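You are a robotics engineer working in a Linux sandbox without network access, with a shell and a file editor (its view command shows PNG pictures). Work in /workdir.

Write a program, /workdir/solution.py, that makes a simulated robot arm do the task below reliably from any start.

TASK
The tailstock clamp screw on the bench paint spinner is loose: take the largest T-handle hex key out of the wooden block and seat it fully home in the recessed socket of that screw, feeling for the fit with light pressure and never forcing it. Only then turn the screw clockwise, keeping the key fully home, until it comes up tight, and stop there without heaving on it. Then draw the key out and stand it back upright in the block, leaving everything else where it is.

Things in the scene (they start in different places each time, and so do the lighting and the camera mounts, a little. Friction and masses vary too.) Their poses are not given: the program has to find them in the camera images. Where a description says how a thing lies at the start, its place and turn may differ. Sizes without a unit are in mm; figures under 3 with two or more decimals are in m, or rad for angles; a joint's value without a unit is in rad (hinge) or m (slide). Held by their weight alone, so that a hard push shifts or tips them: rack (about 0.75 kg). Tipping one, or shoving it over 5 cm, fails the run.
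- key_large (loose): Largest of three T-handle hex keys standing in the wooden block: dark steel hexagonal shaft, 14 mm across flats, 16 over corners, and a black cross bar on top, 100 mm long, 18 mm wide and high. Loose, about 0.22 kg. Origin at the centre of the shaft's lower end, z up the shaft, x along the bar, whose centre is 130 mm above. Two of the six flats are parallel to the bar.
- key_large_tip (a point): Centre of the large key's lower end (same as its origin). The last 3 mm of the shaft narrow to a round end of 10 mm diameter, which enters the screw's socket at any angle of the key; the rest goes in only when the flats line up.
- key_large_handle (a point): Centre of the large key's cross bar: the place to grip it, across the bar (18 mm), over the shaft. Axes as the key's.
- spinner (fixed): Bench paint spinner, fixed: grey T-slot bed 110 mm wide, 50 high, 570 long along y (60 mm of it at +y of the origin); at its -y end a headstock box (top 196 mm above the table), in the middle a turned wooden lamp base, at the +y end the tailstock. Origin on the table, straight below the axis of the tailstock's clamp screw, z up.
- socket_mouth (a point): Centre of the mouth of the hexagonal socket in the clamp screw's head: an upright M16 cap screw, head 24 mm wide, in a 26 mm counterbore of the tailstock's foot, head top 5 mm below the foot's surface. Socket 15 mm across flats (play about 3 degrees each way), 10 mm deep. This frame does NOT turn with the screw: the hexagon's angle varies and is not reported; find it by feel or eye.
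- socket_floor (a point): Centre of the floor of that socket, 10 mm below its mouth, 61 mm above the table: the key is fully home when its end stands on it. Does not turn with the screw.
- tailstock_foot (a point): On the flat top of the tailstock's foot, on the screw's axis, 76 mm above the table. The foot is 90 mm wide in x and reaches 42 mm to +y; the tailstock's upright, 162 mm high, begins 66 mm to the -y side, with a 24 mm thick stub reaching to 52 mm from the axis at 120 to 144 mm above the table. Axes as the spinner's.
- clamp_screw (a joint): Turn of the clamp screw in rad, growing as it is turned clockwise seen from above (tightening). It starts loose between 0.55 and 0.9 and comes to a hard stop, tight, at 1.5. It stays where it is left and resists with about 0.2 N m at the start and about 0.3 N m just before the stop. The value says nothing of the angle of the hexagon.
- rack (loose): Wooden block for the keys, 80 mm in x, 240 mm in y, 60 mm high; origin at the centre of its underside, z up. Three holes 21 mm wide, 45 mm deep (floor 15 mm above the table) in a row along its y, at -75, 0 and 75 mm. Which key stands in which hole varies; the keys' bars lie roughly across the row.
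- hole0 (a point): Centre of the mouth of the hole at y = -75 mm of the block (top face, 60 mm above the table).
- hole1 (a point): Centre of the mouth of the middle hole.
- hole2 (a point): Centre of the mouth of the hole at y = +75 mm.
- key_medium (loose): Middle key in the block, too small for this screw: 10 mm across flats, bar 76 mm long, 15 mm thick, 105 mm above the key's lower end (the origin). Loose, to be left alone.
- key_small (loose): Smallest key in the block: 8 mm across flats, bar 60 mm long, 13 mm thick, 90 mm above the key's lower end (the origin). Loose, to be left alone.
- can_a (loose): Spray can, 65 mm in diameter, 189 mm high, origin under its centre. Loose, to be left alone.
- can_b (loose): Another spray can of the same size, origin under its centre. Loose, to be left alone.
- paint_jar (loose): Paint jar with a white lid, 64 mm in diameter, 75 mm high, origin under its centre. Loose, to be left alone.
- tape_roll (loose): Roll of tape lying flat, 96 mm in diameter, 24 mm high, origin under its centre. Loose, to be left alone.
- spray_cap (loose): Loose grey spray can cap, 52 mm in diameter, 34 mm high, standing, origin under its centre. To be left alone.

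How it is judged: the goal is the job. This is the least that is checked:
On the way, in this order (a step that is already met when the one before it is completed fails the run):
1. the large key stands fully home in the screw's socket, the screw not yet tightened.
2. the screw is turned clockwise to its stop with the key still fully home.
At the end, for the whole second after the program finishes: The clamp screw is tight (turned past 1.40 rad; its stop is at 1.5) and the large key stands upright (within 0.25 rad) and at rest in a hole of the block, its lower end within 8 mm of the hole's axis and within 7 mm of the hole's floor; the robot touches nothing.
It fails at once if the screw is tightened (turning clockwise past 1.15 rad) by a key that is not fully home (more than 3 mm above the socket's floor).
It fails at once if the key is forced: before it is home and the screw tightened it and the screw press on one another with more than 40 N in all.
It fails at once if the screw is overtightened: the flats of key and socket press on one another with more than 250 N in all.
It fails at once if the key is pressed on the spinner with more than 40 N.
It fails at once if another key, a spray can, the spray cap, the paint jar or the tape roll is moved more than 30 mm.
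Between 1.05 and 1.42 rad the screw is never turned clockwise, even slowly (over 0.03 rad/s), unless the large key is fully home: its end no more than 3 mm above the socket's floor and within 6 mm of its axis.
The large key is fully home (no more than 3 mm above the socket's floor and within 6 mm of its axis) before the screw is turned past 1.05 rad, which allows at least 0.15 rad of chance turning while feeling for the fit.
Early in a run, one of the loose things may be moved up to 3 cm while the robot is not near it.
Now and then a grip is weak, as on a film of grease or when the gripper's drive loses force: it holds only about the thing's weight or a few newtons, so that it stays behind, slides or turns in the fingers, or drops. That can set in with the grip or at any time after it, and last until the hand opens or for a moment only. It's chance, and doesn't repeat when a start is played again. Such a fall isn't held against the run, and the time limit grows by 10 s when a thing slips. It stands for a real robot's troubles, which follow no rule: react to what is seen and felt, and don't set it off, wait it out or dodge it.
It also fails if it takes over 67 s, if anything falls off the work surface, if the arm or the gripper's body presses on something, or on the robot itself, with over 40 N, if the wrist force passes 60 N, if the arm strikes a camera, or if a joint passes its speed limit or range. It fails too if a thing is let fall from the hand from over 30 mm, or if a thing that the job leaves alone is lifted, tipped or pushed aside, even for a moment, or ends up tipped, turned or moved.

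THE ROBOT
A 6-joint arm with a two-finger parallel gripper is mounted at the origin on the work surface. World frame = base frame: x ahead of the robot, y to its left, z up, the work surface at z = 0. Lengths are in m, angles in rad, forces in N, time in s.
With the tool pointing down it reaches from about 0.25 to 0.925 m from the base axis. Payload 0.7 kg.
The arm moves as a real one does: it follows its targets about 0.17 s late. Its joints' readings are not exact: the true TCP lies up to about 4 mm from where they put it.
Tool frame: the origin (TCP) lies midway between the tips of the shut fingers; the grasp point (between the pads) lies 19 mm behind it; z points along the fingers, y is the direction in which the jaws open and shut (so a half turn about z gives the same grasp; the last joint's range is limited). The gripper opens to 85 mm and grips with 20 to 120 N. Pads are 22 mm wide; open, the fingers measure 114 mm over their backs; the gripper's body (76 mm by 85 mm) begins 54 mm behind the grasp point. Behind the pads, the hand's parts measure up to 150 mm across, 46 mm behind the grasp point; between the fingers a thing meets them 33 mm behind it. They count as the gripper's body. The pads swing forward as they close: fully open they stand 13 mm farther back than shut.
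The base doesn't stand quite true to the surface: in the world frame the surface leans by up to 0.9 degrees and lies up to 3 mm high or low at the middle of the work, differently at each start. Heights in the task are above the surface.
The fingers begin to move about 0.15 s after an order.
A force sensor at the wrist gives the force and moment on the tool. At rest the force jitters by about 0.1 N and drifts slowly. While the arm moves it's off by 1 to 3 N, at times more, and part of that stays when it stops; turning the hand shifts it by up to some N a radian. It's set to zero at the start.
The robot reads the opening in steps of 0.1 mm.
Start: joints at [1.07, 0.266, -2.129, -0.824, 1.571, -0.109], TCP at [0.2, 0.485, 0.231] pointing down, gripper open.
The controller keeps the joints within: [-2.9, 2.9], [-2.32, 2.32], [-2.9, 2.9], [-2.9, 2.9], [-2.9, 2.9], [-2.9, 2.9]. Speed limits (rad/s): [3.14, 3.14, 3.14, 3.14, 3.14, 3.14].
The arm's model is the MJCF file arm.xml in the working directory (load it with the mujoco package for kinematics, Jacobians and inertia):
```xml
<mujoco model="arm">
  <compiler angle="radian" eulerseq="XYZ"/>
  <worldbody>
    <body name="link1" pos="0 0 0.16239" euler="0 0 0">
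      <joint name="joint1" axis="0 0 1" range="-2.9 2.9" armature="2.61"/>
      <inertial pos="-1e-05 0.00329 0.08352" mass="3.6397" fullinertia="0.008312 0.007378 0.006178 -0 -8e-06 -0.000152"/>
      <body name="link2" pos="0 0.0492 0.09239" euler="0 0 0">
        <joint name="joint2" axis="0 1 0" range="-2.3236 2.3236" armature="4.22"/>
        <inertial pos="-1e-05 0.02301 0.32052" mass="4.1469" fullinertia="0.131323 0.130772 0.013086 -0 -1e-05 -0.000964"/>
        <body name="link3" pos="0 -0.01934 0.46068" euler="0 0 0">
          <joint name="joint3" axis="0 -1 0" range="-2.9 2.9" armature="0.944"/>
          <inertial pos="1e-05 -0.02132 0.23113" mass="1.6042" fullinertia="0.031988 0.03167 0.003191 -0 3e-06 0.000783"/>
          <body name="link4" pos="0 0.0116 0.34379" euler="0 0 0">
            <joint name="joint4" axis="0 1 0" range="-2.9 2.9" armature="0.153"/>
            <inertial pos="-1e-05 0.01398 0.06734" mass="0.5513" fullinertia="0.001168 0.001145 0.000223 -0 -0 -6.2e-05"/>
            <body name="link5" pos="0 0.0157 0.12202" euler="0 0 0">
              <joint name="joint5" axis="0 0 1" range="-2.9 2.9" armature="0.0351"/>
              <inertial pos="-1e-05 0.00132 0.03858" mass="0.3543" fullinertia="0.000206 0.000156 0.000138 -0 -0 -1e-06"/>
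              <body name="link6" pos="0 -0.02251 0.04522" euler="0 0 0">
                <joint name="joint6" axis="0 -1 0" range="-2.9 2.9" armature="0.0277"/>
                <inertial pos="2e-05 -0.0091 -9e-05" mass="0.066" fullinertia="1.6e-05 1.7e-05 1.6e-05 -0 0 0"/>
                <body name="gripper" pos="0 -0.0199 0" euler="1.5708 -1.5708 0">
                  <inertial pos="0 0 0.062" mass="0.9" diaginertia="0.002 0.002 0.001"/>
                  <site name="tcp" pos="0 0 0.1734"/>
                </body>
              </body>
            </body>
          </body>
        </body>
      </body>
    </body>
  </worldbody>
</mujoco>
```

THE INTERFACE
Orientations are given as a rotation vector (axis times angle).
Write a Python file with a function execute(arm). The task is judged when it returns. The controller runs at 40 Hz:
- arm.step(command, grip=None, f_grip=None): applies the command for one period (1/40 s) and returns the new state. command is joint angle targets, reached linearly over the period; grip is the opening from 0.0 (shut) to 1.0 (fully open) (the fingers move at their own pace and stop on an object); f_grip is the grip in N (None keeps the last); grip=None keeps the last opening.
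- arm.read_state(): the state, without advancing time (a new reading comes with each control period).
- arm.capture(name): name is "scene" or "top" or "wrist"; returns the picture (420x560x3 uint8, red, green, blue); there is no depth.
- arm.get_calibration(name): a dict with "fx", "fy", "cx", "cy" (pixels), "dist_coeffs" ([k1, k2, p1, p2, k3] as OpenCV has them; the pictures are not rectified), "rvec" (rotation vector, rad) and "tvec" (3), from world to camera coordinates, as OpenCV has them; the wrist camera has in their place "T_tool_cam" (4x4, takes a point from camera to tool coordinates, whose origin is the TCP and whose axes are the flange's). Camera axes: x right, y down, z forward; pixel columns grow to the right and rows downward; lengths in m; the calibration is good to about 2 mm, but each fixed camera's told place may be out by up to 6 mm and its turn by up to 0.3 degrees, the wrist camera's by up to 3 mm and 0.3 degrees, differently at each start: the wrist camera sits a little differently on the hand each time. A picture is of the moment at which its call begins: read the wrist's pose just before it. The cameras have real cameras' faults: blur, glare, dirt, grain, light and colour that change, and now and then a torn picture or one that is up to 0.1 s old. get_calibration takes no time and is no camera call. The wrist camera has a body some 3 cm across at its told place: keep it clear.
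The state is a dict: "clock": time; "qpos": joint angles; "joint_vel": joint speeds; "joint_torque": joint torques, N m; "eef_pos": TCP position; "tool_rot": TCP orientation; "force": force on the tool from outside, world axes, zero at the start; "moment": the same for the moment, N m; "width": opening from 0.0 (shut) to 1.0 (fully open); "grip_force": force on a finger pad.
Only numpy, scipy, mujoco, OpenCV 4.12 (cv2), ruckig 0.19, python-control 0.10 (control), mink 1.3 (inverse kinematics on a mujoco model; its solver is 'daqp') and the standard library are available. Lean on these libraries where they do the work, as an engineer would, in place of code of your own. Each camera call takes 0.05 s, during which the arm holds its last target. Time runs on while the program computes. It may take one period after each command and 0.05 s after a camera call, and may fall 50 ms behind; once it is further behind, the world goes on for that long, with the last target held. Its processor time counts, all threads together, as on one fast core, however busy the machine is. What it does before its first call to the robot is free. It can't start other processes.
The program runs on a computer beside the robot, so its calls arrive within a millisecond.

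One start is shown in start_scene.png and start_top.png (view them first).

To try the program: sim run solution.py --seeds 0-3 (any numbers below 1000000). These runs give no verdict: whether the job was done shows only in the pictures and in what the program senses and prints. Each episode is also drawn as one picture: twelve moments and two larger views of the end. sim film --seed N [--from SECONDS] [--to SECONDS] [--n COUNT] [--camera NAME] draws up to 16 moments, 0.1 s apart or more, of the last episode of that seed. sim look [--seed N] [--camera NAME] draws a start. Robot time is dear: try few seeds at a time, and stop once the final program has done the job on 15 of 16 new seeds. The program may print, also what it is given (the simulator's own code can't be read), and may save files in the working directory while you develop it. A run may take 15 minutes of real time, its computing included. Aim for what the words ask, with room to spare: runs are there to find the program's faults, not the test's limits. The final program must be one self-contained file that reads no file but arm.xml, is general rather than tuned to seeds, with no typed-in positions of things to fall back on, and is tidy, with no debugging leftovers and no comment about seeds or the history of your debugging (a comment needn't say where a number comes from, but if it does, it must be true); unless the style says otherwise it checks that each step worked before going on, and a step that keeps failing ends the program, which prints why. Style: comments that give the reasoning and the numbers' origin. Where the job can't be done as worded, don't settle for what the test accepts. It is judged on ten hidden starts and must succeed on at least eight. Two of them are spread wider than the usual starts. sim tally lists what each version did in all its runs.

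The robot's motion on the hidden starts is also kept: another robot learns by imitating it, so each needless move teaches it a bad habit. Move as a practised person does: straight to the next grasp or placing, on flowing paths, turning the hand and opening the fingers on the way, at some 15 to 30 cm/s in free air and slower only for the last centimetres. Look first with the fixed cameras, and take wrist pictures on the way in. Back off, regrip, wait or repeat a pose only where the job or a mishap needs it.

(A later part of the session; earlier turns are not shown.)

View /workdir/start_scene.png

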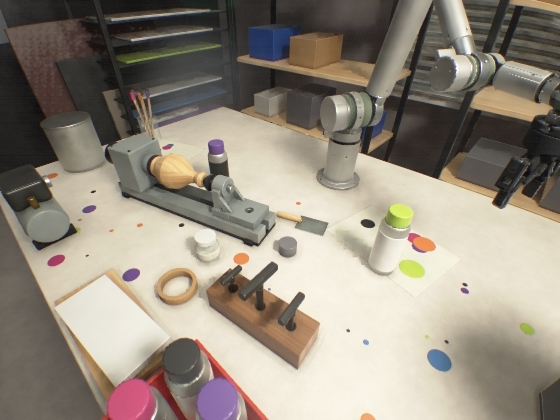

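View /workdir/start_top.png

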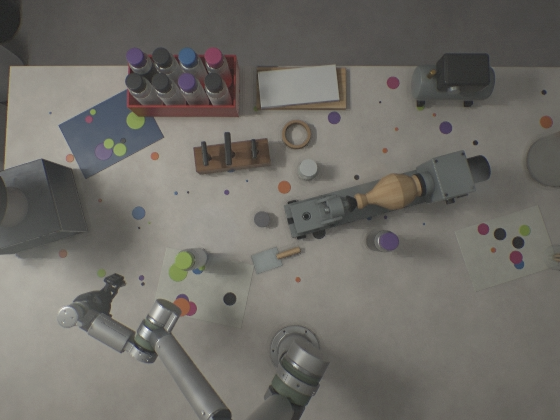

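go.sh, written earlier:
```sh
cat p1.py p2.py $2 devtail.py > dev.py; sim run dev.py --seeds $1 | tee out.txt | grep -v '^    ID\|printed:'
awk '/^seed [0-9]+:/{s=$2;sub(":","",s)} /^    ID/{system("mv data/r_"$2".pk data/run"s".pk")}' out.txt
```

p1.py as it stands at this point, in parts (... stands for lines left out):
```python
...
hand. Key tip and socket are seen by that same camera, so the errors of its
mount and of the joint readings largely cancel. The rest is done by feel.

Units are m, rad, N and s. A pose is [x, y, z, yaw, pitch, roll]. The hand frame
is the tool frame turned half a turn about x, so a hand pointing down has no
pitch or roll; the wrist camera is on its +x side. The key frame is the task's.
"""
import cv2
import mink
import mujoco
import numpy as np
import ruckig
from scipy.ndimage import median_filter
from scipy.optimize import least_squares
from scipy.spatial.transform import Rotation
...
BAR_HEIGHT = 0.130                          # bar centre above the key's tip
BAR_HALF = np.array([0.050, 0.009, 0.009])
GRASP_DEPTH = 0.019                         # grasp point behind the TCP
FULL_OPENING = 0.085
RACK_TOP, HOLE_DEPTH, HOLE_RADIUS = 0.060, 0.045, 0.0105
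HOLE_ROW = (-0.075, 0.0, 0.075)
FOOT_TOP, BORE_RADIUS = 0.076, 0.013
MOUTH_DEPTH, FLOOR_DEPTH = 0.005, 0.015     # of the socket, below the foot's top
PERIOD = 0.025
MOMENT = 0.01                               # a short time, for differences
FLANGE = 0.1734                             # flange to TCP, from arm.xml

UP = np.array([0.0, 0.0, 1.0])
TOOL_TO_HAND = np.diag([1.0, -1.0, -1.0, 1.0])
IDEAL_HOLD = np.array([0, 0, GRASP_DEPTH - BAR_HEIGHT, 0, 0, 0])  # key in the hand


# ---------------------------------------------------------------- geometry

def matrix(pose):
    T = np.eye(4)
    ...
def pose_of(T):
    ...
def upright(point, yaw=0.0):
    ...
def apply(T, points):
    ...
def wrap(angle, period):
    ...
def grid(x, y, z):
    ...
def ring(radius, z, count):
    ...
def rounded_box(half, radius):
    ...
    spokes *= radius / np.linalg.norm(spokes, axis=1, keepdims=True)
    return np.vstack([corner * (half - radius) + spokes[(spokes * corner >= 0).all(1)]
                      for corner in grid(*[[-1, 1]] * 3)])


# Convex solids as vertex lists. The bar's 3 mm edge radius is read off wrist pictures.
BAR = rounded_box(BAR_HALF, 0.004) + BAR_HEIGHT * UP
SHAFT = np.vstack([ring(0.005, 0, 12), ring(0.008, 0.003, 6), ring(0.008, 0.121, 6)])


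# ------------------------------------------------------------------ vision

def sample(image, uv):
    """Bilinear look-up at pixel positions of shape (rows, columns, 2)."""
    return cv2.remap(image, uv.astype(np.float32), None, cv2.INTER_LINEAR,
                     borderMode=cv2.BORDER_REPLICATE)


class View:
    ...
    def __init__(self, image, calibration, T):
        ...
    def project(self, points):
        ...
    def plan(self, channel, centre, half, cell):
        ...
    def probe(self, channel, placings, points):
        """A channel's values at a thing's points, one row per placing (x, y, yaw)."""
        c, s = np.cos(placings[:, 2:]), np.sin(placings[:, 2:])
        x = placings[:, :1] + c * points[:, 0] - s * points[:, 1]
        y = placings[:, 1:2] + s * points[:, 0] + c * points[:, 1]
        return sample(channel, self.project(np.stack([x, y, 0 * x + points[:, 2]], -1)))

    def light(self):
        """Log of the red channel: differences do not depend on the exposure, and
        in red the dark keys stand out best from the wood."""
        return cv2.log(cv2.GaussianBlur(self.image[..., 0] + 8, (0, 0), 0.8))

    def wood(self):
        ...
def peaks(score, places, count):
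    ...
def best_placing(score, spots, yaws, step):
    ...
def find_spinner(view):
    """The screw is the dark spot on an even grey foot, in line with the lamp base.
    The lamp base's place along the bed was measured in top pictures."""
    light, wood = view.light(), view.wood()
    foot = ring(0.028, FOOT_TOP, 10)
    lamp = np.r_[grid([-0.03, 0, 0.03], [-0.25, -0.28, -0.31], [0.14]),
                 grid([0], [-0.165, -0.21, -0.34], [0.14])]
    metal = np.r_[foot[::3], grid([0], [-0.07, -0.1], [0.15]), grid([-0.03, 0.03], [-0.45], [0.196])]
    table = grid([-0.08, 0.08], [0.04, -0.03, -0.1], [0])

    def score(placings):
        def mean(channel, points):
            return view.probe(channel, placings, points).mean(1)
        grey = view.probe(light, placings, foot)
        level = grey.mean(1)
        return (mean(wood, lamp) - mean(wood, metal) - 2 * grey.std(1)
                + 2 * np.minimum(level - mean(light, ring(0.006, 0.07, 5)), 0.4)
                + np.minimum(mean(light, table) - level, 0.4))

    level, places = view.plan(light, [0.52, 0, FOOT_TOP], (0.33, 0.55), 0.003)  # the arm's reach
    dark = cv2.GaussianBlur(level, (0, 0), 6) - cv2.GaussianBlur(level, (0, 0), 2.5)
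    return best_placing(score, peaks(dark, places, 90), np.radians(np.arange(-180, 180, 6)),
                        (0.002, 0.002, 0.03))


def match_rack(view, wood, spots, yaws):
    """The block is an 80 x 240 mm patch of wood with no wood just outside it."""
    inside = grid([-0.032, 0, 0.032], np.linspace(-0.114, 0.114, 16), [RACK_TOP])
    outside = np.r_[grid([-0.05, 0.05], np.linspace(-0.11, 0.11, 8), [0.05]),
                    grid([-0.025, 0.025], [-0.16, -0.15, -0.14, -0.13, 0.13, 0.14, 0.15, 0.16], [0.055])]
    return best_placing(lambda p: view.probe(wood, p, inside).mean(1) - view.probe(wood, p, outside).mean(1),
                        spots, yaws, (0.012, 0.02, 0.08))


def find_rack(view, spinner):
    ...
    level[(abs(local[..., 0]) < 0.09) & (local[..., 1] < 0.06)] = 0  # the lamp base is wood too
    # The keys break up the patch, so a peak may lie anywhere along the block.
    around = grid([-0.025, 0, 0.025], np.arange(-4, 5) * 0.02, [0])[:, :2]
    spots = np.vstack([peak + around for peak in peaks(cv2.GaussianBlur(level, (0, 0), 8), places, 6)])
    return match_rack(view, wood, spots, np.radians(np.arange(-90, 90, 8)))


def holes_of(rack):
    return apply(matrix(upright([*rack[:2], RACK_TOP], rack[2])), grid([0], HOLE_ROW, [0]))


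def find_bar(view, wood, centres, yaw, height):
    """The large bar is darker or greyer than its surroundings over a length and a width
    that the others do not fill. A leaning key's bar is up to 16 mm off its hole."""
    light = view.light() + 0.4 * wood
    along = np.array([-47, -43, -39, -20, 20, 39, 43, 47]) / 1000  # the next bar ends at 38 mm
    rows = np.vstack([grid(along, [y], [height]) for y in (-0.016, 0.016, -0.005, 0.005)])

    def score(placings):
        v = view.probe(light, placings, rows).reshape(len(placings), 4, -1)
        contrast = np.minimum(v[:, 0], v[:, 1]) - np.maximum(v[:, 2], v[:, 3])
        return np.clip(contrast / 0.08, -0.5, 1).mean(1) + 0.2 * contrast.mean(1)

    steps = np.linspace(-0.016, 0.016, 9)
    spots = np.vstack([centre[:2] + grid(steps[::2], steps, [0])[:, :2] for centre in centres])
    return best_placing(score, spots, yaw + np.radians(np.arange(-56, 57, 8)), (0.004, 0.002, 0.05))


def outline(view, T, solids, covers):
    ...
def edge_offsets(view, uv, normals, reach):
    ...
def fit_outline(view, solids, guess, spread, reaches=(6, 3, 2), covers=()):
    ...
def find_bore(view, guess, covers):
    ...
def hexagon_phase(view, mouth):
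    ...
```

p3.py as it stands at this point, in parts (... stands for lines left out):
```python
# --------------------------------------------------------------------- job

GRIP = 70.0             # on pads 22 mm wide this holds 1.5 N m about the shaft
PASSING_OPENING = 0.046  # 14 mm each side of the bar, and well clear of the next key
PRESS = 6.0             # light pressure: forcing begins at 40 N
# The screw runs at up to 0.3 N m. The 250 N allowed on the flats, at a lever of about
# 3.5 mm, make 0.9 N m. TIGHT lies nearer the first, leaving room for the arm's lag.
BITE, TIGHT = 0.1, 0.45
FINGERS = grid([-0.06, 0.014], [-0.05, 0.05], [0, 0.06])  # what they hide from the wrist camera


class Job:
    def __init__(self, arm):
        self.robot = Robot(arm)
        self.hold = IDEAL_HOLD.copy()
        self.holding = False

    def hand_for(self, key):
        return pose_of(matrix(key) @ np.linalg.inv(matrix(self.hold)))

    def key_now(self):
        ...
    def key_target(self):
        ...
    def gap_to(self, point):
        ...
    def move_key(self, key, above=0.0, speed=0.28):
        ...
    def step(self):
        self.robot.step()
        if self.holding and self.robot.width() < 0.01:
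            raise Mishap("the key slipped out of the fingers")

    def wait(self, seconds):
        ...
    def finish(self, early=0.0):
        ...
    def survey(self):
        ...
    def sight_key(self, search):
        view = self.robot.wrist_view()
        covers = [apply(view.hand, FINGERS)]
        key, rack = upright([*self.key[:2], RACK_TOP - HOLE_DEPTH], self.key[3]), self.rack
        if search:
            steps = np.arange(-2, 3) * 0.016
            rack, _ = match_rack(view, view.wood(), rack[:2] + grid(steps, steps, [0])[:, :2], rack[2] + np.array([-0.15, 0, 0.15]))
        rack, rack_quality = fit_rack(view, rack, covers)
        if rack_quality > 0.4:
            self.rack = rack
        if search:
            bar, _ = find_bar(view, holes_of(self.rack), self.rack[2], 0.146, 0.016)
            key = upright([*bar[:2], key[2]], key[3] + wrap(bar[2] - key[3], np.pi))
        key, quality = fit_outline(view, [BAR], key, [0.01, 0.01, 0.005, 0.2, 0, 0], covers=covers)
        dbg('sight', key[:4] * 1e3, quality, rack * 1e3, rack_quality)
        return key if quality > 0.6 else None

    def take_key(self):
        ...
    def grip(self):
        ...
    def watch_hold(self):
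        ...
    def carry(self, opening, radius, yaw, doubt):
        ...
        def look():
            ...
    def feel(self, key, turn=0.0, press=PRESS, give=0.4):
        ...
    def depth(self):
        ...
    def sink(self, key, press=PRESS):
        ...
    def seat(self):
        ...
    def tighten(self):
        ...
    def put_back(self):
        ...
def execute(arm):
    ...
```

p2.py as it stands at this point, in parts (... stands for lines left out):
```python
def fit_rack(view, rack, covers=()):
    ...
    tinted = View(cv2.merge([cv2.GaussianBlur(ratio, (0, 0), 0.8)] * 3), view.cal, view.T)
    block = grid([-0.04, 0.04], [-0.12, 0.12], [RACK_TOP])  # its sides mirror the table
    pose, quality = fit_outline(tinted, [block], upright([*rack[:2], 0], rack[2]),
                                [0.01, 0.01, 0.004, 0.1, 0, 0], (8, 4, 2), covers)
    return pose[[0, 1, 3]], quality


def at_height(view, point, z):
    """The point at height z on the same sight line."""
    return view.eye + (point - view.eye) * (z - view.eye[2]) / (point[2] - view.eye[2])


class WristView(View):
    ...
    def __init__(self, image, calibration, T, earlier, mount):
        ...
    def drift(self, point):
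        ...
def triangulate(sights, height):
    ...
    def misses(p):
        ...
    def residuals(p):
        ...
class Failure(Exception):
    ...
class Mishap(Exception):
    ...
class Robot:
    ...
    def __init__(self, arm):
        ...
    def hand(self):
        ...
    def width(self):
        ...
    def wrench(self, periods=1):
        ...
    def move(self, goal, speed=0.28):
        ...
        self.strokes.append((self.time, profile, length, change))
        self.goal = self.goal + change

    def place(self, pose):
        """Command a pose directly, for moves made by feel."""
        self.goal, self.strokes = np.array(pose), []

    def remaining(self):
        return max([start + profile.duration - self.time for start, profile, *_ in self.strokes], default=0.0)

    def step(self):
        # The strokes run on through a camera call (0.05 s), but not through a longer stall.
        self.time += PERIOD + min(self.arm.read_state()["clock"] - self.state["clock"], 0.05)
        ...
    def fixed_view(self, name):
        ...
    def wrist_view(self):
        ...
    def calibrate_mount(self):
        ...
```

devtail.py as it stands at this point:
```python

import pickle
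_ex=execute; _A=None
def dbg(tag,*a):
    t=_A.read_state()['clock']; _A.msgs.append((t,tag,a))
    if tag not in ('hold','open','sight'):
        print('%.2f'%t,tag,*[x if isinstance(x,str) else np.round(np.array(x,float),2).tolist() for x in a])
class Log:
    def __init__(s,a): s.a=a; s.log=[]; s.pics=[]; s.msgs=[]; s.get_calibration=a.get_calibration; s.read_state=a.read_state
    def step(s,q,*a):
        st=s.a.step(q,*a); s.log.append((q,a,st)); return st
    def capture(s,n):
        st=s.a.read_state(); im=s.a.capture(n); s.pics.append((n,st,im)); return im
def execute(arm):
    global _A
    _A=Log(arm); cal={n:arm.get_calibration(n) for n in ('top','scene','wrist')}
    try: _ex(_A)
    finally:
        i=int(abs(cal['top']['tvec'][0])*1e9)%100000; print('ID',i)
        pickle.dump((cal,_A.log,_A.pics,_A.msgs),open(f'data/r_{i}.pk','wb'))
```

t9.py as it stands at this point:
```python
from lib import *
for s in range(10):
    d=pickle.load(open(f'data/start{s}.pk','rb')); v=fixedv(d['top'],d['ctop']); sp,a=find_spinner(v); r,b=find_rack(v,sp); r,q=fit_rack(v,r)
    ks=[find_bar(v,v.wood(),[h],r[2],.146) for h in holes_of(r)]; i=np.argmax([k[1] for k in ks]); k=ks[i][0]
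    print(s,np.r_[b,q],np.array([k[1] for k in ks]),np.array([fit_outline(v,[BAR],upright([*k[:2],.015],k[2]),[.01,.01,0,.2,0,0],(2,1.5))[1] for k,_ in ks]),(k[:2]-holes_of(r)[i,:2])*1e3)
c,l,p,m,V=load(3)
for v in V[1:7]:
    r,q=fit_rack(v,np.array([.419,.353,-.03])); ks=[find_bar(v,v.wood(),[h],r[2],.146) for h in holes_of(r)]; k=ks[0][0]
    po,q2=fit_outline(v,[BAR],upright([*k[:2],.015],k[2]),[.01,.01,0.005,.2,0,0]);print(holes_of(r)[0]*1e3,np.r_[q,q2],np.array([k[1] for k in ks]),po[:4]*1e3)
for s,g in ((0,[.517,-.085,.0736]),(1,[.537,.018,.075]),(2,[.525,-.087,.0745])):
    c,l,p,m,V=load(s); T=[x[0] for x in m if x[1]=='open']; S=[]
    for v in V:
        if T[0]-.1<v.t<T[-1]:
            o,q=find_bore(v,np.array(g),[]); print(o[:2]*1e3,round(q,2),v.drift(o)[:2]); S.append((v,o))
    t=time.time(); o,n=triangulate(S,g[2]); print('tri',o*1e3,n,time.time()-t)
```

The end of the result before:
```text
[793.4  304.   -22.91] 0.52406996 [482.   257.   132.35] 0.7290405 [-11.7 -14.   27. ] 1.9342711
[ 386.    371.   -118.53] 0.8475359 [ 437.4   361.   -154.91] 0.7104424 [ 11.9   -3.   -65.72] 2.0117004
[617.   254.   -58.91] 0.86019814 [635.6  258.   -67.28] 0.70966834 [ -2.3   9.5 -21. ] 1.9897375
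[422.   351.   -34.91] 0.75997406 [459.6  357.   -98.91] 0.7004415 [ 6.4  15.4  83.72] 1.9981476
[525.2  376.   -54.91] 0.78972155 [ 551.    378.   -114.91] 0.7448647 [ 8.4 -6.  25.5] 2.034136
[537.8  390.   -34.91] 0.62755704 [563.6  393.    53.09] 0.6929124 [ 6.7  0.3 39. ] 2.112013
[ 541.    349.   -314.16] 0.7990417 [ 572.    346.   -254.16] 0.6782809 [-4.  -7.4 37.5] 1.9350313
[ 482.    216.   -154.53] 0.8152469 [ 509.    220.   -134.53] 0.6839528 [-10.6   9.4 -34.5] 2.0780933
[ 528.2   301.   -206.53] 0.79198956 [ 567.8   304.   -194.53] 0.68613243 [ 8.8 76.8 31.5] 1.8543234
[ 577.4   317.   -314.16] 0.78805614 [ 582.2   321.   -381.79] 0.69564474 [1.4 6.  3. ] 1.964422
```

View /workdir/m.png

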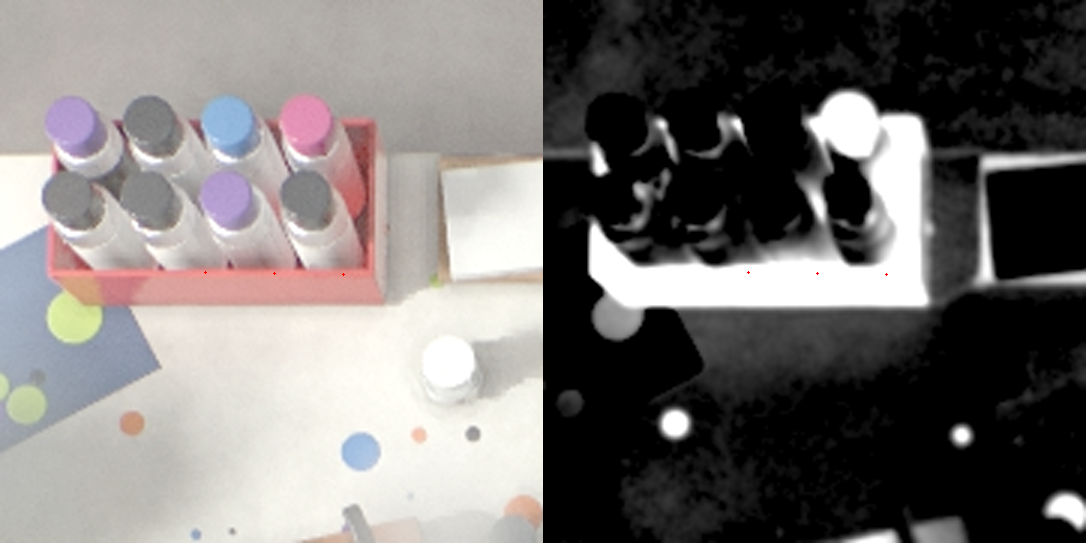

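```bash
cd /workdir; python - <<'E'
s=open('p1.py').read()
a=s.index('    def light(self)'); b=s.index('def peaks')
s=s[:a]+'''    @cached_property
    def logs(self):
        """Log of the smoothed picture: its differences do not depend on the exposure."""
        return cv2.split(cv2.log(cv2.GaussianBlur(self.image + 8, (0, 0), 0.8)))

    @property
    def light(self):
        """The red channel, in which the dark keys stand out best from the wood."""
        return self.logs[0]

    @cached_property
    def tints(self):
        """Red over green and green over blue, less their medians over the wide
        surroundings, which takes out the colour of the light."""
        red, green, blue = self.logs
        return [tint - cv2.resize(median_filter(tint[10::20, 10::20], 13), tint.shape[::-1])
                for tint in (red - green, green - blue)]

    @cached_property
    def wood(self):
        """0 to 1 for being brown or orange. A fifth redder than grey counts in full, as
        glare leaves little more; red without yellow (the crate) does not count."""
        red, yellow = self.tints
        return np.clip((red + yellow / 2) / 0.2, 0, 1) * np.clip(2 - (red - 2 * yellow) / 0.18, 0, 1)


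'''+s[b:]
s=s.replace('view.light()','view.light').replace('view.wood()','view.wood').replace('import cv2\n','from functools import cached_property\n\nimport cv2\n',1)
s=s.replace('def match_rack(view, wood, spots, yaws)','def match_rack(views, spots, yaws)')
a=s.index('    return best_placing(lambda p: view.probe(wood'); b=s.index('def holes_of')
s=s[:a]+'''
    def score(placings):  # the first view leads; a second, slanting one only backs it up
        return np.average([view.probe(view.wood, placings, inside).mean(1)
                           - view.probe(view.wood, placings, outside).mean(1) for view in views],
                          axis=0, weights=[2, 1][:len(views)])

    return best_placing(score, spots, yaws, (0.012, 0.02, 0.08))


def find_rack(views, spinner):
    plans = [view.plan(view.wood, [0.5, 0, RACK_TOP], (0.3, 0.65), 0.006) for view in views]
    level, places = sum(plan[0] for plan in plans), plans[0][1]
    local = apply(np.linalg.inv(matrix(upright([*spinner[:2], 0], spinner[2]))), places)
    level[(abs(local[..., 0]) < 0.2) & (local[..., 1] < 0.06)] = 0  # the lamp base is wood too
    # The keys break up the patch, so a peak may lie anywhere along the block.
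    around = grid([-0.02, 0, 0.02], np.arange(-4, 5) * 0.02, [0])[:, :2]
    spots = np.vstack([peak + around for peak in peaks(cv2.GaussianBlur(level, (0, 0), 8), places, 4)])
    return match_rack(views, spots, np.radians(np.arange(-90, 90, 10)))


'''+s[b:]
s=s.replace('def find_bar(view, wood, centres, yaw, height):','def find_bar(view, centres, yaw, height, covers=()):').replace('''    light = view.light + 0.4 * wood
''','''    light = view.light + 0.4 * view.wood
    for cover in covers:  # a finger is a dark bar too
        cv2.fillConvexPoly(light, cv2.convexHull(view.project(cover).astype(np.int32)), np.nan)
''').replace('''        return np.clip(contrast / 0.08''','''        contrast = np.nan_to_num(contrast)
        return np.clip(contrast / 0.08''')
s=s.replace('''PERIOD = 0.025''','''CAN_HEIGHT = 0.189
PERIOD = 0.025''')
s=s.replace('''UP = np.array''','''GRIP = 70.0                 # on pads 22 mm wide this holds 1.5 N m about the shaft
PASSING_OPENING = 0.046     # 14 mm on each side of the bar, and well clear of the next key
CARRY_HEIGHT = 0.15         # of the tip: the tallest key left in the block reaches 128 mm
PRESS = 5.0                 # light pressure; forcing begins at 40 N
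# Depths of the tip below the foot's top: 5 mm on the screw's head, up to 8 mm with only
# the taper in, 15 mm home. The cameras give depth to about 2 mm, so the line is drawn between.
HOME_DEPTH = 0.012
BITE = 0.07                 # N m; rubbing on the head gave under 0.03, the screw moves at 0.2
# The screw runs at up to 0.3 N m. The 250 N allowed on the flats, at a lever of about
# 3.5 mm, make 0.9 N m. TIGHT lies nearer the first, leaving room for the arm's lag.
TIGHT = 0.45

UP = np.array''',1)
open('p1.py','w').write(s)

s=open('p2.py').read()
s=s.replace('''def at_height''','''def fit_held_key(view, bar):
    """The key's pose in the hand, from a view in hand coordinates and the bar centre's
    last known place. Returns the pose, the fit's quality and how clearly the tip shows.

    The camera sits to one side, so a sliver of the shaft shows beside the bar. The pads
    leave the key free only to slide between them and to pitch; the pitch is first
    found by scanning for the place where the sliver ends."""
    pitches = np.linspace(-0.2, 0.2, 81)
    inside = grid([0], [-0.004], [0.003, 0.012, 0.02])
    marks = np.r_[inside, inside - [0, 0.007, 0], grid([0.010, 0.013, 0.016], [-0.004], [0.003])]
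    turns = Rotation.from_euler("y", pitches[:, None]).as_matrix()
    shade = sample(view.light, view.project((marks - BAR_HEIGHT * UP) @ turns.transpose(0, 2, 1) + bar))
    shaft, beside, beyond = shade.reshape(-1, 3, 3).transpose(1, 0, 2)
    clarity = np.minimum(beside.mean(1), beyond.min(1)) - shaft.max(1)
    pitch = pitches[clarity.argmax()] if clarity.max() > 0.1 else 0.0
    pose, quality = fit_outline(view, [BAR - BAR_HEIGHT * UP, SHAFT - BAR_HEIGHT * UP],
                                np.r_[bar * [1, 0, 1], 0, pitch, 0],
                                [0.004, 0.0003, 0.004, 0.004, 0.02, 0.01], (5, 2, 2), [SHUT_FINGERS])
    return pose_of(matrix(pose) @ matrix(upright(-BAR_HEIGHT * UP))), quality, clarity.max()


def can_near(view, start, end):
    """Whether a spray can may stand within 6 cm of the line from start to end. The caps
    are bright green or purple; a large paint spot only costs a higher path."""
    red, yellow = view.tints
    vivid = np.float32((np.hypot(red, yellow) > 0.2) & (view.wood < 0.5) | (yellow - 3 * red > 0.4))
    level, places = view.plan(vivid, np.r_[(start[:2] + end[:2]) / 2, CAN_HEIGHT], 0.4, 0.004)
    caps = places[cv2.blur(level, (11, 11)) > 0.9][:, :2]
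    return np.any(np.linalg.norm(caps[:, None] - np.linspace(start[:2], end[:2], 40), axis=2) < 0.06)


def at_height''',1)
s=s.replace('''    def remaining(self)''','''    def sag(self):
        """How the hand's pose gives way, per newton upwards on it. In contact the joints
        act as springs; these stiffnesses of joints 2 to 4 (N m/rad) were read from the
        joint torques in a trial press. An upward force does not load the others."""
        body = self.ik.get_frame_jacobian("tcp", "site")
        tool = self.ik.get_transform_frame_to_world("tcp", "site").as_matrix()
        torques = UP @ tool[:3, :3] @ body[:3]
        self.fk.update(self.ik.q + torques / [np.inf, 2400, 1170, 400, np.inf, np.inf])
        bent = self.fk.get_transform_frame_to_world("tcp", "site").as_matrix()
        return wrap(pose_of(bent @ TOOL_TO_HAND) - pose_of(tool @ TOOL_TO_HAND), 2 * np.pi)

    def remaining(self)''')
open('p2.py','w').write(s)
s=open('p1.py').read()
s=s.replace('''0.121, 6)])
''','''0.121, 6)])
# What the fingers hide from the wrist camera, in the hand frame, read off its pictures.
SHUT_FINGERS = grid([-0.06, 0.014], [-0.05, 0.05], [0, 0.06])
OPEN_FINGERS = [grid([-0.04, 0.014], [side * 0.021, side * 0.05], [0, 0.06]) for side in (-1, 1)]
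OPEN_FINGERS.append(grid([-0.06, 0.012], [-0.07, 0.07], [0.055, 0.07]))
''')
open('p1.py','w').write(s)
E
cat > p3.py <<'E'
# --------------------------------------------------------------------- job

class Job:
    def __init__(self, arm):
        self.robot = Robot(arm)
        self.rack = None        # the block's placing (x, y, yaw)
        self.slot = None        # which of its holes is the large key's
        self.rest = None        # the key's pose when upright in the middle of that hole
        self.bore = None        # centre of the counterbore, on the foot's top
        self.key = None         # the key's pose when last seen standing free
        self.cruise = CARRY_HEIGHT
        self.hold = IDEAL_HOLD  # the key's pose in the hand
        self.holds = []         # its measurements with the tip in plain sight
        self.bars = []          # measurements of the bar centre in the hand
        self.aim = None         # the key's commanded pose while moving by feel
        self.load = 0.0         # smoothed upward force while moving by feel
        self.tare = np.zeros(6)
        self.holding = self.at_screw = self.tight = False

    # ---- moving the key

    def hand_for(self, key):
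        return pose_of(matrix(key) @ np.linalg.inv(matrix(self.hold)))

    def key_now(self):
        return pose_of(self.robot.hand() @ matrix(self.hold))

    def key_target(self):
        return pose_of(matrix(self.robot.target) @ matrix(self.hold))

    def gap_to(self, point):
        return np.linalg.norm(self.key_target()[:2] - point[:2])

    def depth(self):
        return self.bore[2] - self.key_now()[2]

    def move_key(self, key, above=0.0, speed=0.28):
        self.robot.move(self.hand_for(key + upright(above * UP)), speed)

    def step(self):
        self.robot.step()
        if self.holding and self.robot.width() < 0.008:
            self.holding = False
            raise Mishap("the key slipped out of the fingers")

    def wait(self, seconds):
        for _ in range(round(seconds / PERIOD)):
            self.step()

    def finish(self, early=0.0):
        while self.robot.remaining() > early:
            self.step()

    def finish_unless_blocked(self, early=0.0):
        """Finish a move downwards; stop and return False if something is in the way.
        5 N stands clear of the sensor's 1 to 3 N of error in motion."""
        free = self.robot.wrench(8)[2]
        while self.robot.remaining() > early:
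            self.step()
            if self.robot.wrench(2)[2] - free > 5:
                self.robot.place(pose_of(self.robot.hand()))
                self.step()
                return False
        return True

    # ---- looking

    def survey(self):
        """Find the screw, the block and the large key with the fixed cameras."""
        self.robot.calibrate_mount()
        for _ in range(4):
            views = top, _ = [self.robot.fixed_view(name) for name in ("top", "scene")]
            spinner, spinner_score = find_spinner(top)
            if spinner_score < 1.6:  # clear top pictures scored 1.9 to 2.2
                spinner, spinner_score = max(map(find_spinner, views), key=lambda found: found[1])
            rack, rack_score = find_rack(views, spinner)
            if spinner_score > 1.2 and rack_score > 0.35:
                self.rack, _ = fit_rack(top, rack)
                floor = RACK_TOP - HOLE_DEPTH
                bar, _ = find_bar(top, holes_of(self.rack), self.rack[2], floor + BAR_HEIGHT)
                self.key = upright([*bar[:2], floor], wrap(bar[2], np.pi))
                self.bore = np.r_[spinner[:2], FOOT_TOP]
                if can_near(top, self.key, self.bore):
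                    self.cruise = CAN_HEIGHT + 0.025
                dbg('survey', spinner_score, rack_score, self.rack, bar, self.bore, self.cruise)
                return
        raise Failure("the fixed cameras do not show the spinner and the block")

    def sight_rack(self, view):
        """Find the block afresh, as it may have been moved by 3 cm since it was last seen."""
        covers = [apply(view.hand, SHUT_FINGERS)]
        if self.holding:
            covers.append(apply(view.hand @ matrix(self.hold), BAR))
        steps = np.arange(-3, 4) * 0.012
        found, _ = match_rack([view], self.rack[:2] + grid(steps, steps, [0])[:, :2],
                              self.rack[2] + np.array([-0.15, 0, 0.15]))
        rack, quality = max((fit_rack(view, guess, covers) for guess in (self.rack, found)),
                            key=lambda fit: fit[1])
        dbg('rack', rack * 1e3, quality)
        return rack if quality > 0.5 else None

    def sight_key(self):
        """One wrist picture of the standing key: the upright pose that fits its bar, or None."""
        view = self.robot.wrist_view()
        if self.at_screw:
            stands, floor = [self.bore], self.bore[2] - FLOOR_DEPTH
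        else:
            if (rack := self.sight_rack(view)) is not None:
                self.rack = rack
            stands, floor = holes_of(self.rack), RACK_TOP - HOLE_DEPTH
            if self.slot is not None:
                stands = [stands[self.slot]]
        covers = [apply(view.hand, finger) for finger in OPEN_FINGERS]
        bar, score = find_bar(view, stands, self.key[3], floor + BAR_HEIGHT, covers)
        key, quality = fit_outline(view, [BAR], upright([*bar[:2], floor], bar[2]),
                                   [0.01, 0.01, 0.005, 0.2, 0, 0], covers=covers)
        dbg('sight', key[:4] * 1e3, quality, score)
        return key if quality > 0.55 and abs(key[2] - floor) < 0.015 else None

    def watch_hold(self):
        """Take a wrist picture and bring the key's pose in the hand up to date.
        Returns the view, and whether the key has slid since the grip or the last slide."""
        view = self.robot.wrist_view()
        known = np.median(self.bars[:5], 0) if self.bars else GRASP_DEPTH * UP
        hold, quality, clarity = fit_held_key(view.in_hand, self.bars[-1] if self.bars else known)
        bar = apply(matrix(hold), BAR_HEIGHT * UP)
        dbg('hold', hold * 1e3, bar * 1e3, quality, clarity)
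        if quality < 0.5:
            return view, False
        self.bars.append(bar)
        # Single fits scatter by up to 3 mm, so it takes two in a row beyond 4 mm.
        slid = len(self.bars) > 2 and np.linalg.norm(self.bars[-2:] - known, axis=1).min() > 0.004
        if slid:
            self.hold = self.hold + upright(bar - known)
            self.holds, self.bars = [], [bar]
        # Holes and shadows close under the tip blend with it.
        if quality > 0.75 and clarity > 0.2 and self.key_now()[2] > 0.12:
            self.holds.append(hold)
            if len(self.holds) > 2:
                self.hold = np.median(self.holds[-11:], 0)
        return view, slid

    # ---- taking the key

    def take_key(self):
        """Grip the key where it stands, in the block or (after a slip) in the socket."""
        robot = self.robot
        robot.opening, self.hold = PASSING_OPENING, IDEAL_HOLD
        hover = 0.1 if self.slot is None else 0.06  # on the way from the start, clear the cans
        self.move_key(self.key, hover)
        self.wait(0.4)
        self.finish(0.6)
        seen, lined_up = [], 0
        for _ in range(24):
            if (key := self.sight_key()) is not None:
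                seen.append(key)
                self.key = np.median(seen[-3:], 0) if len(seen) > 2 else key
                # Come down beside the bar only once the fingers are lined up with it.
                near = self.gap_to(self.key) < 0.012 and abs(self.key_target()[3] - self.key[3]) < 0.1
                lined_up = lined_up + 1 if near else 0
                self.move_key(self.key, 0.045 if lined_up else hover)
                if lined_up == 4:
                    break
            self.wait(0.1)
        else:
            raise Failure("the large key is not to be seen standing in the block or the socket")
        self.key[2] = np.median(seen[-7:], 0)[2]
        if self.slot is None:
            self.slot = np.linalg.norm(holes_of(self.rack)[:, :2] - self.key[:2], axis=1).argmin()
            self.rest = self.key.copy()
        self.move_key(self.leaning(self.key), speed=0.08)
        if not self.finish_unless_blocked():
            raise Mishap("a finger met something on the way down")
        self.grip()

    def leaning(self, key):
        """The key's pose allowing for a lean: a bar farther off the hole's axis than
        play and measuring error explain (7 mm) belongs to a key that has tipped."""
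        if self.at_screw:
            pivot = np.r_[self.bore[:2], key[2] + (FLOOR_DEPTH - MOUTH_DEPTH) / 2]
        else:
            pivot = np.r_[holes_of(self.rack)[self.slot, :2], key[2] + HOLE_DEPTH / 2]
        x, y, z = BAR_HEIGHT * UP - apply(np.linalg.inv(matrix(key)), pivot)
        dbg('off', x * 1e3, y * 1e3, key[2] * 1e3)
        if np.hypot(x, y) < 0.007:
            return key
        at_bar = np.r_[key[:3] + BAR_HEIGHT * UP, key[3], np.clip([x / z, -y / z], -0.15, 0.15)]
        return pose_of(matrix(at_bar) @ matrix(upright(-BAR_HEIGHT * UP)))

    def grip(self):
        """Close on the bar; if the fingers do not come up to force, open and try again."""
        robot = self.robot
        for _ in range(3):
            robot.opening = 0.0
            for _ in range(28):
                self.step()
                if robot.state["grip_force"] > 0.8 * GRIP and 0.014 < robot.width() < 0.021:
                    self.holding, self.holds, self.bars = True, [], []
                    return
            if robot.width() < 0.014:
                break
            self.release(0.034)
        raise Mishap("the fingers did not get a firm hold of the bar")

    def release(self, opening=PASSING_OPENING):
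        self.holding, self.robot.opening = False, opening
        for _ in range(40):
            self.step()
            if self.robot.width() > opening - 0.003:
                return
        raise Failure("the fingers do not open")

    def grip_is_weak(self):
        return self.robot.state["grip_force"] < 0.5 * GRIP or self.robot.width() > 0.021

    def draw_out(self):
        """Lift the key straight up; returns while it is still rising, so that the next
        move blends in. If it slides on the way, it is set down again."""
        start = self.key_target()
        start[4:] = 0
        # Gently at first: the joints stick as they reverse, which pulls the hand sideways.
        self.move_key(start, 0.02, speed=0.05)
        self.watch_hold()
        self.finish(0.3)
        self.move_key(start, self.cruise - start[2], speed=0.18)
        while self.key_target()[2] < self.cruise - 0.05:
            if self.watch_hold()[1] or self.grip_is_weak():
                self.robot.place(self.robot.target)
                self.move_key(start, speed=0.05)
                self.finish_unless_blocked()
                self.release()
                raise Mishap("the key slid in the fingers as it was lifted")
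            self.wait(0.1)

    # ---- seating it

    def bring_to_screw(self):
        """Carry the key over, sighting the screw on the way, to just above the counterbore."""
        robot = self.robot
        self.draw_out()
        way = (self.bore - self.key[:3]) * [1, 1, 0]
        way /= np.linalg.norm(way)
        # The bar hides what lies under it and on the side away from the camera. So travel
        # with the camera's side leading, and take the last 35 mm slowly, for sharp pictures.
        leading = np.arctan2(way[1], way[0]) + np.pi / 2
        yaw = leading + np.clip(wrap(self.key[3] - leading, 2 * np.pi), -0.3, 0.3)
        guess = np.r_[self.bore[:2], self.rest[2] + HOLE_DEPTH - RACK_TOP + FOOT_TOP]
        short = upright(guess - 0.035 * way, yaw)
        sights = []

        def look():
            view, _ = self.watch_hold()
            if self.gap_to(guess) < 0.25:
                covers = [apply(view.hand @ matrix(self.hold), solid) for solid in (BAR, SHAFT)]
                point, quality = find_bore(view, guess, covers)
                dbg('open', point * 1e3, quality, (self.key_now()[:3] - point) * 1e3)
                if quality > 0.65:
                    sights.append((view, point))
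                    if len(sights) > 2:
                        guess[:2] = np.median([point for _, point in sights], 0)[:2]
            self.wait(0.1)

        self.move_key(short, self.cruise - short[2])
        while self.gap_to(short) > (0.11 if self.cruise == CARRY_HEIGHT else 0.05):
            look()
        self.move_key(short, 0.022, speed=0.1)
        while robot.remaining() > 0.4:
            look()
        self.move_key(short + upright(0.02 * way), 0.016, speed=0.03)
        for _ in range(4):
            look()
        if len(sights) < 3:
            raise Mishap("the wrist camera did not show the screw")
        self.bore, agreeing = triangulate(sights, guess[2])
        if agreeing < 3:
            raise Mishap("the wrist pictures disagree on where the screw is")
        # The key's corners lie along its bar, so the bar should point at a corner of the socket.
        phase = sum(hexagon_phase(view, at_height(view, point, self.bore[2]) - MOUTH_DEPTH * UP)
                    for view, point in sights[-4:])
        yaw += wrap(np.angle(phase) / 6 - yaw, np.pi / 3)
        dbg('tri', self.bore * 1e3, guess[2] * 1e3, agreeing, len(sights), 'hex', abs(phase), 'hold', self.hold * 1e3, len(self.holds), np.std(self.holds[-11:] or [self.hold], 0)[:3] * 1e3)
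        self.at_screw = True
        self.move_key(upright(self.bore, yaw), 0.008, speed=0.12)
        self.finish(0.2)
        self.enter(upright(self.bore, yaw))

    def enter(self, key):
        """Ease down to a pose just short of contact, and go over to moving by feel."""
        self.move_key(key, speed=0.02)
        self.finish_unless_blocked(0.1)
        self.tare = np.median(self.robot.wrenches[-12:], 0)
        self.aim, self.load = np.r_[key[:2], self.key_target()[2], key[3:]], 0.0

    def feel(self, turn=0.0):
        """One period of pressing lightly, turning at the given rate and yielding sideways.
        Returns the wrench on the key."""
        wrench = self.robot.wrench(2) - self.tare
        # The moments, over the lever from wrist to tip, give the side force more finely
        # than the force readings. Below 1.5 N it is let be, or the sticky joints would hunt.
        side = np.array([-wrench[4], wrench[3]]) / (FLANGE - self.hold[2])
        size = np.linalg.norm(side)
        if size > 1.5:
            self.aim[:2] += side / size * min(0.001 * (size - 1.5), 0.004) * PERIOD
        # At 10 mm/s the arm's lag leaves 1.7 mm of travel at contact: a few newtons.
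        if wrench[2] < PRESS:
            self.aim[2] -= 0.01 * min(1 - wrench[2] / PRESS, 1) * PERIOD
        elif wrench[2] > 2 * PRESS:
            self.aim[2] += 0.001 * (wrench[2] - 2 * PRESS) * PERIOD
        self.aim[3] += turn * PERIOD
        # Pressing bends the arm outwards as well as up, which would skid the tip; lean against it.
        self.load += 0.2 * (np.clip(wrench[2], 0, 2 * PRESS) - self.load)
        self.robot.place(self.hand_for(self.aim) - self.load * self.robot.sag() * [1, 1, 0, 0, 1, 1])
        self.step()
        return self.robot.wrench() - self.tare

    def sink(self):
        """Press lightly until the key has come to rest; returns its depth. A key that
        slides up between the fingers seems to sink too, so its place there is watched."""
        depths, watched, regrips = [], max(self.depth(), MOUTH_DEPTH), 0
        for _ in range(240):
            wrench = self.feel()
            depths.append(self.depth())
            if wrench[2] > 0.7 * PRESS and len(depths) > 6 and depths[-1] - depths[-7] < 0.00015:
                return depths[-1]
            resisted = self.load > 1.0 or depths[-1] > FLOOR_DEPTH + 0.004
            if resisted and depths[-1] > watched + 0.001:
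                watched = depths[-1]
                if self.watch_hold()[1] or self.grip_is_weak():
                    if (regrips := regrips + 1) > 2:
                        break
                    self.regrip()
                    depths, watched = [], self.depth()
        raise Mishap("the key does not come to rest under light pressure")

    def regrip(self):
        """Take a fresh hold of the key while it stands on or in the screw. The fingers
        open only so far that they still fence it in."""
        print("The key is loose in the fingers: gripping it again.")
        key = self.key_now()
        self.release(0.03)
        self.hold = np.r_[self.hold[:2], IDEAL_HOLD[2], self.hold[3:]]
        self.move_key(key)
        self.finish(0.1)
        self.grip()
        self.aim, self.load = key, 0.0
        self.watch_hold()

    def twist(self, angle):
        """Turn gently under light pressure, until the key drops or the flats catch.
        Returns whether they caught; the turn is far too weak to move the screw."""
        start, depth, sense = self.key_now()[3], self.depth(), np.sign(angle)
        for _ in range(round(abs(angle) / 0.25 / PERIOD) + 20):
            caught = -sense * self.feel(0.25 * sense)[5] > BITE
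            if caught or self.depth() > depth + 0.002 or sense * (self.key_now()[3] - start) > abs(angle):
                break
        dbg('twist', angle, self.key_now()[3] - start, caught, self.depth() * 1e3)
        if not (caught and depth > HOME_DEPTH):
            # Take back the turn still owed by the arm's lag, and any wind-up.
            self.aim[3] = self.key_now()[3] - 0.04 * sense * caught
        return caught

    def try_fit(self, turns):
        """Sink, twisting by each of the turns until the key is home. It counts as home if
        it sank to the floor's depth with no torque on it, and the flats then catch."""
        for angle in (*turns, None):
            depth = self.sink()
            dbg('sunk', (self.key_now()[:3] - self.bore) * 1e3, np.degrees(self.key_now()[3]))
            if depth > HOME_DEPTH and self.twist(-0.3) and self.depth() < depth + 0.001:
                return True
            if angle and self.depth() < depth + 0.001:
                self.twist(angle)
            else:
                self.aim[3] = self.key_now()[3] + 0.03
        return False

    def hop(self, spot):
        """Lift the tip off the screw's head and set it down at another spot."""
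        key = upright(self.key_now()[:3], self.key_now()[3])
        self.move_key(key, 0.007, speed=0.04)
        self.finish()
        key[:2] = spot
        self.move_key(key, 0.007, speed=0.04)
        self.finish()
        self.enter(key + upright(0.003 * UP))

    def seat(self):
        """Usually the key slides straight home. If not, twist it a little each way; then
        tap round for the mouth, where the taper sinks 2 mm deeper than on the head; then
        turn it there through a whole sixth, the loosening way."""
        if self.try_fit((0.15, -0.3)):
            return
        self.twist(0.15)
        spots = [(self.sink(), self.key_now()[:2])]
        for offset in ring(0.0035, 0, 6)[[0, 3, 1, 4, 2, 5], :2]:  # the taper catches within 2.5 mm
            if np.ptp([depth for depth, _ in spots]) > 0.0013 and max(s[0] for s in spots) > MOUTH_DEPTH:
                break
            self.hop(self.bore[:2] + offset)
            spots.append((self.sink(), self.key_now()[:2]))
            dbg('tap', (self.key_now()[:3] - self.bore) * 1e3)
        deepest = max(spots, key=lambda spot: spot[0])
        if deepest is not spots[-1]:
            self.hop(deepest[1])
        if not self.try_fit((1.1, 1.1, -0.3)):
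            raise Mishap("the key does not go home in the socket")

    # ---- turning the screw

    def tighten(self):
        """Turn clockwise, pressing the key home, until the torque climbs at the stop."""
        self.bore = self.key_now()[:3] + FLOOR_DEPTH * UP  # now known by touch
        torques = []
        while self.turned < 1.5:  # at most 0.95 rad are needed
            before = self.key_now()[3]
            # The stop is at least 0.6 rad away. Meeting it at 0.2 rad/s overshoots by under 0.1 N m.
            torques.append(self.feel(-np.interp(self.turned, [0.35, 0.48], [0.5, 0.2]))[5])
            self.turned += before - self.key_now()[3]
            if self.grip_is_weak() or abs(self.depth() - FLOOR_DEPTH) > 0.0015:
                self.unwind()
                self.hold = self.hold + upright((self.depth() - FLOOR_DEPTH).clip(0) * UP)
                self.regrip()
                return
            # A stiff screw raises the bar a little, so that running friction is not taken for the stop.
            if torques[-1] > np.clip(np.median(torques[-24:]) + 0.13, TIGHT, TIGHT + 0.15):
                dbg('tight', self.turned, np.median(torques[-24:]), (self.key_now()[:3] - self.bore) * 1e3)
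                self.unwind()
                if self.turned < 0.35:
                    raise Mishap("the screw binds long before its stop")
                self.tight = True
                return
        self.unwind()
        raise Mishap("the screw does not come up tight")

    def unwind(self):
        """Take the torque off: 0.08 rad undoes the wind-up and about half the play."""
        self.aim[3] = self.key_now()[3] + 0.08
        for _ in range(8):
            self.feel()

    # ---- putting it back

    def put_back(self):
        robot = self.robot
        self.holds = self.holds[-2:]  # the work may have shifted the key a little
        self.draw_out()
        self.at_screw = False
        self.rest[:2] = holes_of(self.rack)[self.slot, :2]
        self.move_key(self.rest, self.cruise - self.rest[2])
        racks = []

        def look():
            view, _ = self.watch_hold()
            if self.gap_to(self.rest) < 0.12 and (rack := self.sight_rack(view)) is not None:
                racks.append(rack)
                self.rack = np.median(racks[-3:], 0)
                self.rest[:2] = holes_of(self.rack)[self.slot, :2]

        lined_up = 0
        for _ in range(40):
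            look()
            if racks:
                lined_up += self.gap_to(self.rest) < 0.012
                self.move_key(self.rest, HOLE_DEPTH + 0.012 if lined_up else self.cruise - self.rest[2], 0.15)
            if lined_up == 5:
                break
            self.wait(0.1)
        else:
            raise Mishap("the wrist camera does not show the block")
        self.move_key(self.rest, 0.004, speed=0.05)
        self.tare = robot.wrench(8)
        self.finish_unless_blocked(0.1)
        self.aim, self.load = self.key_target(), 0.0
        # Let go once the hole's floor takes the key's weight (2.2 N).
        for _ in range(80):
            if self.feel()[2] > 2.5 or self.key_now()[2] < self.rest[2] - 0.005:
                break
        dbg('down', (self.key_now()[:3] - self.rest[:3]) * 1e3, (self.rest - self.key)[:2] * 1e3, self.hold * 1e3)
        if self.key_now()[2] > self.rest[2] + 0.015:
            raise Mishap("the key did not go into its hole")
        self.release()
        self.key = self.rest.copy()

    def check_standing(self):
        """Lift the hand clear, looking on the way that the key stands down in its hole."""
        self.hold = IDEAL_HOLD
        self.robot.move(self.robot.goal + upright(0.07 * UP), speed=0.2)
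        self.finish()
        for _ in range(4):
            self.wait(0.1)
            key = self.sight_key()
            if key is not None and abs(key[2] - self.rest[2]) < 0.007:
                dbg('stands', (key - self.rest)[:3] * 1e3)
                return
        raise Mishap("the key is not seen standing in its hole")

    def run(self):
        """Do whatever is still to be done. After a mishap with the key in the hand, it
        first goes back to the block, from where the job can begin again or be left."""
        self.survey()
        for _ in range(4):
            try:
                if self.holding:
                    self.put_back()
                if self.at_screw or not self.tight:
                    self.take_key()
                    if not self.at_screw:
                        self.bring_to_screw()
                    for _ in range(3):
                        if not self.tight:
                            self.seat()
                            self.tighten()
                    if not self.tight:
                        raise Mishap("the grip keeps giving way")
                    self.put_back()
                self.check_standing()
                return
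            except Mishap as mishap:
                print("Mishap:", mishap)
        raise Failure("too many mishaps")


def execute(arm):
    try:
        Job(arm).run()
        print("Done: the screw is tight and the key stands in the block.")
    except Failure as failure:
        print("Stopped:", failure)
E
python - <<'E'
s=open('p3.py').read()
s=s.replace('''        self.tare = np.zeros(6)
''','''        self.tare = np.zeros(6)  # the wrench with the key hanging free
        self.turned = 0.0       # how far the screw has been tightened
''').replace('''                    self.holding, self.holds, self.bars = True, [], []
''','''                    self.holding, self.holds, self.bars = True, [], []
                    self.aim, self.load = self.key_target(), 0.0
''').replace('''        self.aim, self.load = key, 0.0
''','')
open('p3.py','w').write(s)
E
sed -i "s/('hold','open','sight')/('hold','open','sight','rack')/" devtail.py
sed -i "s/^        pickle.dump/        print('peak Mz %.2f'%max([x[2]['moment'][2] for x in _A.log]+[0]))\n&/" devtail.py
sed -i 's/v.wood(),//; s/find_rack(v,sp)/find_rack([v,fixedv(d["scene"],d["cscene"])],sp)/' t9.py; python t9.py | head -10; sh go.sh 0; sh go.sh 3-5
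```

```text
0 [0.56 0.96] [1.08 0.66 0.68] [0.87 0.58 0.83] [3. 0.]
1 [0.77 0.96] [0.61 1.09 0.85] [0.45 0.98 0.35] [1.  2.3]
2 [0.74 0.96] [0.74 1.12 0.74] [0.55 0.9  0.76] [6.4 1.5]
3 [0.75 0.92] [1.1  0.42 0.58] [1.   0.36 0.74] [0. 0.]
4 [0.72 0.95] [1.07 0.62 0.66] [0.94 0.47 0.57] [1.  2.3]
5 [0.7  0.93] [0.52 1.11 0.68] [0.25 0.81 0.66] [-0.4  1.4]
6 [0.72 0.8 ] [1.13 0.96 0.43] [1.   0.81 0.38] [4.  4.5]
7 [0.72 0.95] [0.87 0.59 1.12] [0.52 0.6  0.94] [-2.4 -0.8]
8 [0.74 0.95] [1.1  0.59 0.39] [0.96 0.71 0.23] [0.  1.2]
9 [0.74 0.94] [1.11 0.56 0.7 ] [0.98 0.6  0.77] [3.  0.8]
seed 0: ran (21.08 s, 0.11 s of it while the program computed)
  peaks (forces smoothed over 0.04 s; joint_speed as a share of its limit): {'wrist_N': 18.79, 'joint_speed': 0.21}
    0.21 survey 2.08 0.56 [0.46, 0.26, 0.2] [0.48, 0.19, 0.43] [0.52, -0.09, 0.08] 0.15
    2.51 off -3.88 -3.13 14.78
    6.81 tri [506.73, -90.53, 72.84] 75.78 10.0 10.0 hex 0.08 hold [1.28, 1.1, -110.18, 0.4, -8.23, 6.86] 6.0 [6.64, 0.33, 1.07]
    9.66 sunk [1.12, -0.41, -12.99] 39.27
    10.33 twist -0.3 -0.12 1.0 13.0
    13.08 tight 0.84 0.29 [3.82, -1.01, -14.46]
    18.31 down [0.17, -0.04, -2.57] [-0.37, 3.61] [1.79, 1.1, -114.18, -0.23, -10.03, 8.89]
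    19.73 stands [-0.24, -1.36, -0.53]
    Done: the screw is tight and the key stands in the block.
    peak Mz 0.51
seed 0 drawn, picture: /workdir/pics/film_18_0.png
1 run
seed 3: ran (22.95 s, 0.05 s of it while the program computed)
  peaks (forces smoothed over 0.04 s; joint_speed as a share of its limit): {'wrist_N': 18.3, 'joint_speed': 0.21}
    0.15 survey 2.09 0.75 [0.42, 0.35, -0.04] [0.42, 0.28, -0.14] [0.49, -0.2, 0.08] 0.15
    2.20 off -2.87 0.53 15.25
    7.35 tri [490.22, -189.74, 72.52] 76.25 11.0 11.0 hex 0.19 hold [0.34, 1.05, -114.17, -0.6, -0.08, 8.26] 6.0 [0.13, 0.09, 0.14]
    10.80 sunk [1.06, -0.66, -14.82] -37.16
    11.55 twist -0.3 -0.15 1.0 14.81
    13.95 tight 0.77 0.31 [0.57, -0.87, -14.92]
    20.18 down [-0.06, 0.09, -5.14] [-0.44, -1.73] [-1.77, 0.79, -120.98, -0.16, -1.51, 6.65]
    21.60 stands [-17.3, 2.95, -3.45]
    Done: the screw is tight and the key stands in the block.
    peak Mz 0.52
seed 4: ran (24.33 s, 0.11 s of it while the program computed)
  peaks (forces smoothed over 0.04 s; joint_speed as a share of its limit): {'wrist_N': 21.56, 'joint_speed': 0.19}
    0.15 survey 2.12 0.72 [0.53, 0.38, -0.05] [0.52, 0.31, 0.24] [0.51, -0.17, 0.08] 0.15
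    2.35 off 6.0 0.37 14.54
    7.53 tri [515.97, -163.24, 74.11] 75.54 10.0 11.0 hex 0.18 hold [-1.54, 0.57, -114.53, -0.55, 22.08, 4.63] 11.0 [0.16, 0.48, 0.3]
    10.28 sunk [1.13, -0.42, -14.99] 14.28
    10.97 twist -0.3 -0.13 1.0 15.02
    13.12 tight 0.72 0.29 [2.09, -0.33, -15.02]
    17.73 down [3.4, 1.47, 31.38] [-6.77, -3.7] [-1.86, -0.18, -121.03, 1.04, 21.28, -1.47]
    Mishap: the key did not go into its hole
    20.27 down [4.51, 2.09, 34.42] [-10.57, -3.77] [16.12, -1.68, -120.14, -0.25, -130.96, -12.51]
    Mishap: the key did not go into its hole
    Mishap: the key slid in the fingers as it was lifted
    Mishap: the key is not seen standing in its hole
    Stopped: too many mishaps
    peak Mz 0.50
seed 5: ran (37.18 s, 0.05 s of it while the program computed)
  peaks (forces smoothed over 0.04 s; joint_speed as a share of its limit): {'wrist_N': 14.2, 'joint_speed': 0.2}
    0.20 survey 2.05 0.69 [0.54, 0.39, -0.04] [0.54, 0.39, -0.1] [0.64, -0.08, 0.08] 0.15
    2.42 off 0.33 -0.6 15.03
    7.62 tri [637.64, -73.14, 74.82] 76.03 9.0 11.0 hex 0.13 hold [-0.19, 0.87, -98.25, -0.08, 10.65, 6.36] 0.0 [0.0, 0.0, 0.0]
    8.88 sunk [1.45, -0.18, 2.59] -12.5
    9.47 twist 0.15 0.11 0.0 -0.39
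    9.75 sunk [-1.69, -0.14, 0.34] -6.17
    10.00 twist -0.3 -0.03 0.0 1.68
    10.78 sunk [0.41, -0.32, -6.49] -7.88
    10.88 twist 0.15 0.01 1.0 6.51
    13.88 tap [3.26, -0.75, -6.42]
    16.12 tap [-0.97, 0.09, -6.56]
    18.57 tap [0.53, 1.5, -6.4]
    20.73 tap [-0.89, -1.65, -6.49]
    22.80 tap [-2.03, -1.48, -6.43]
    24.75 tap [-0.55, -1.83, -6.42]
    26.88 sunk [-0.9, -1.81, -6.45] -8.44
    27.20 twist 1.1 0.04 1.0 6.44
    27.38 sunk [-0.92, -1.81, -6.44] -7.05
    27.73 twist 1.1 0.02 1.0 6.46
    27.90 sunk [-0.98, -1.81, -6.47] -6.86
    28.52 twist -0.3 -0.14 1.0 6.48
    28.70 sunk [-0.91, -2.02, -6.48] -14.41
    Mishap: the key does not go home in the socket
    Mishap: the key slid in the fingers as it was lifted
    Stopped: the large key is not to be seen standing in the block or the socket
    peak Mz 0.05
seed 3 drawn, picture: /workdir/pics/film_21_3.png
seed 4 drawn, picture: /workdir/pics/film_21_4.png
seed 5 drawn, picture: /workdir/pics/film_21_5.png
3 run
```

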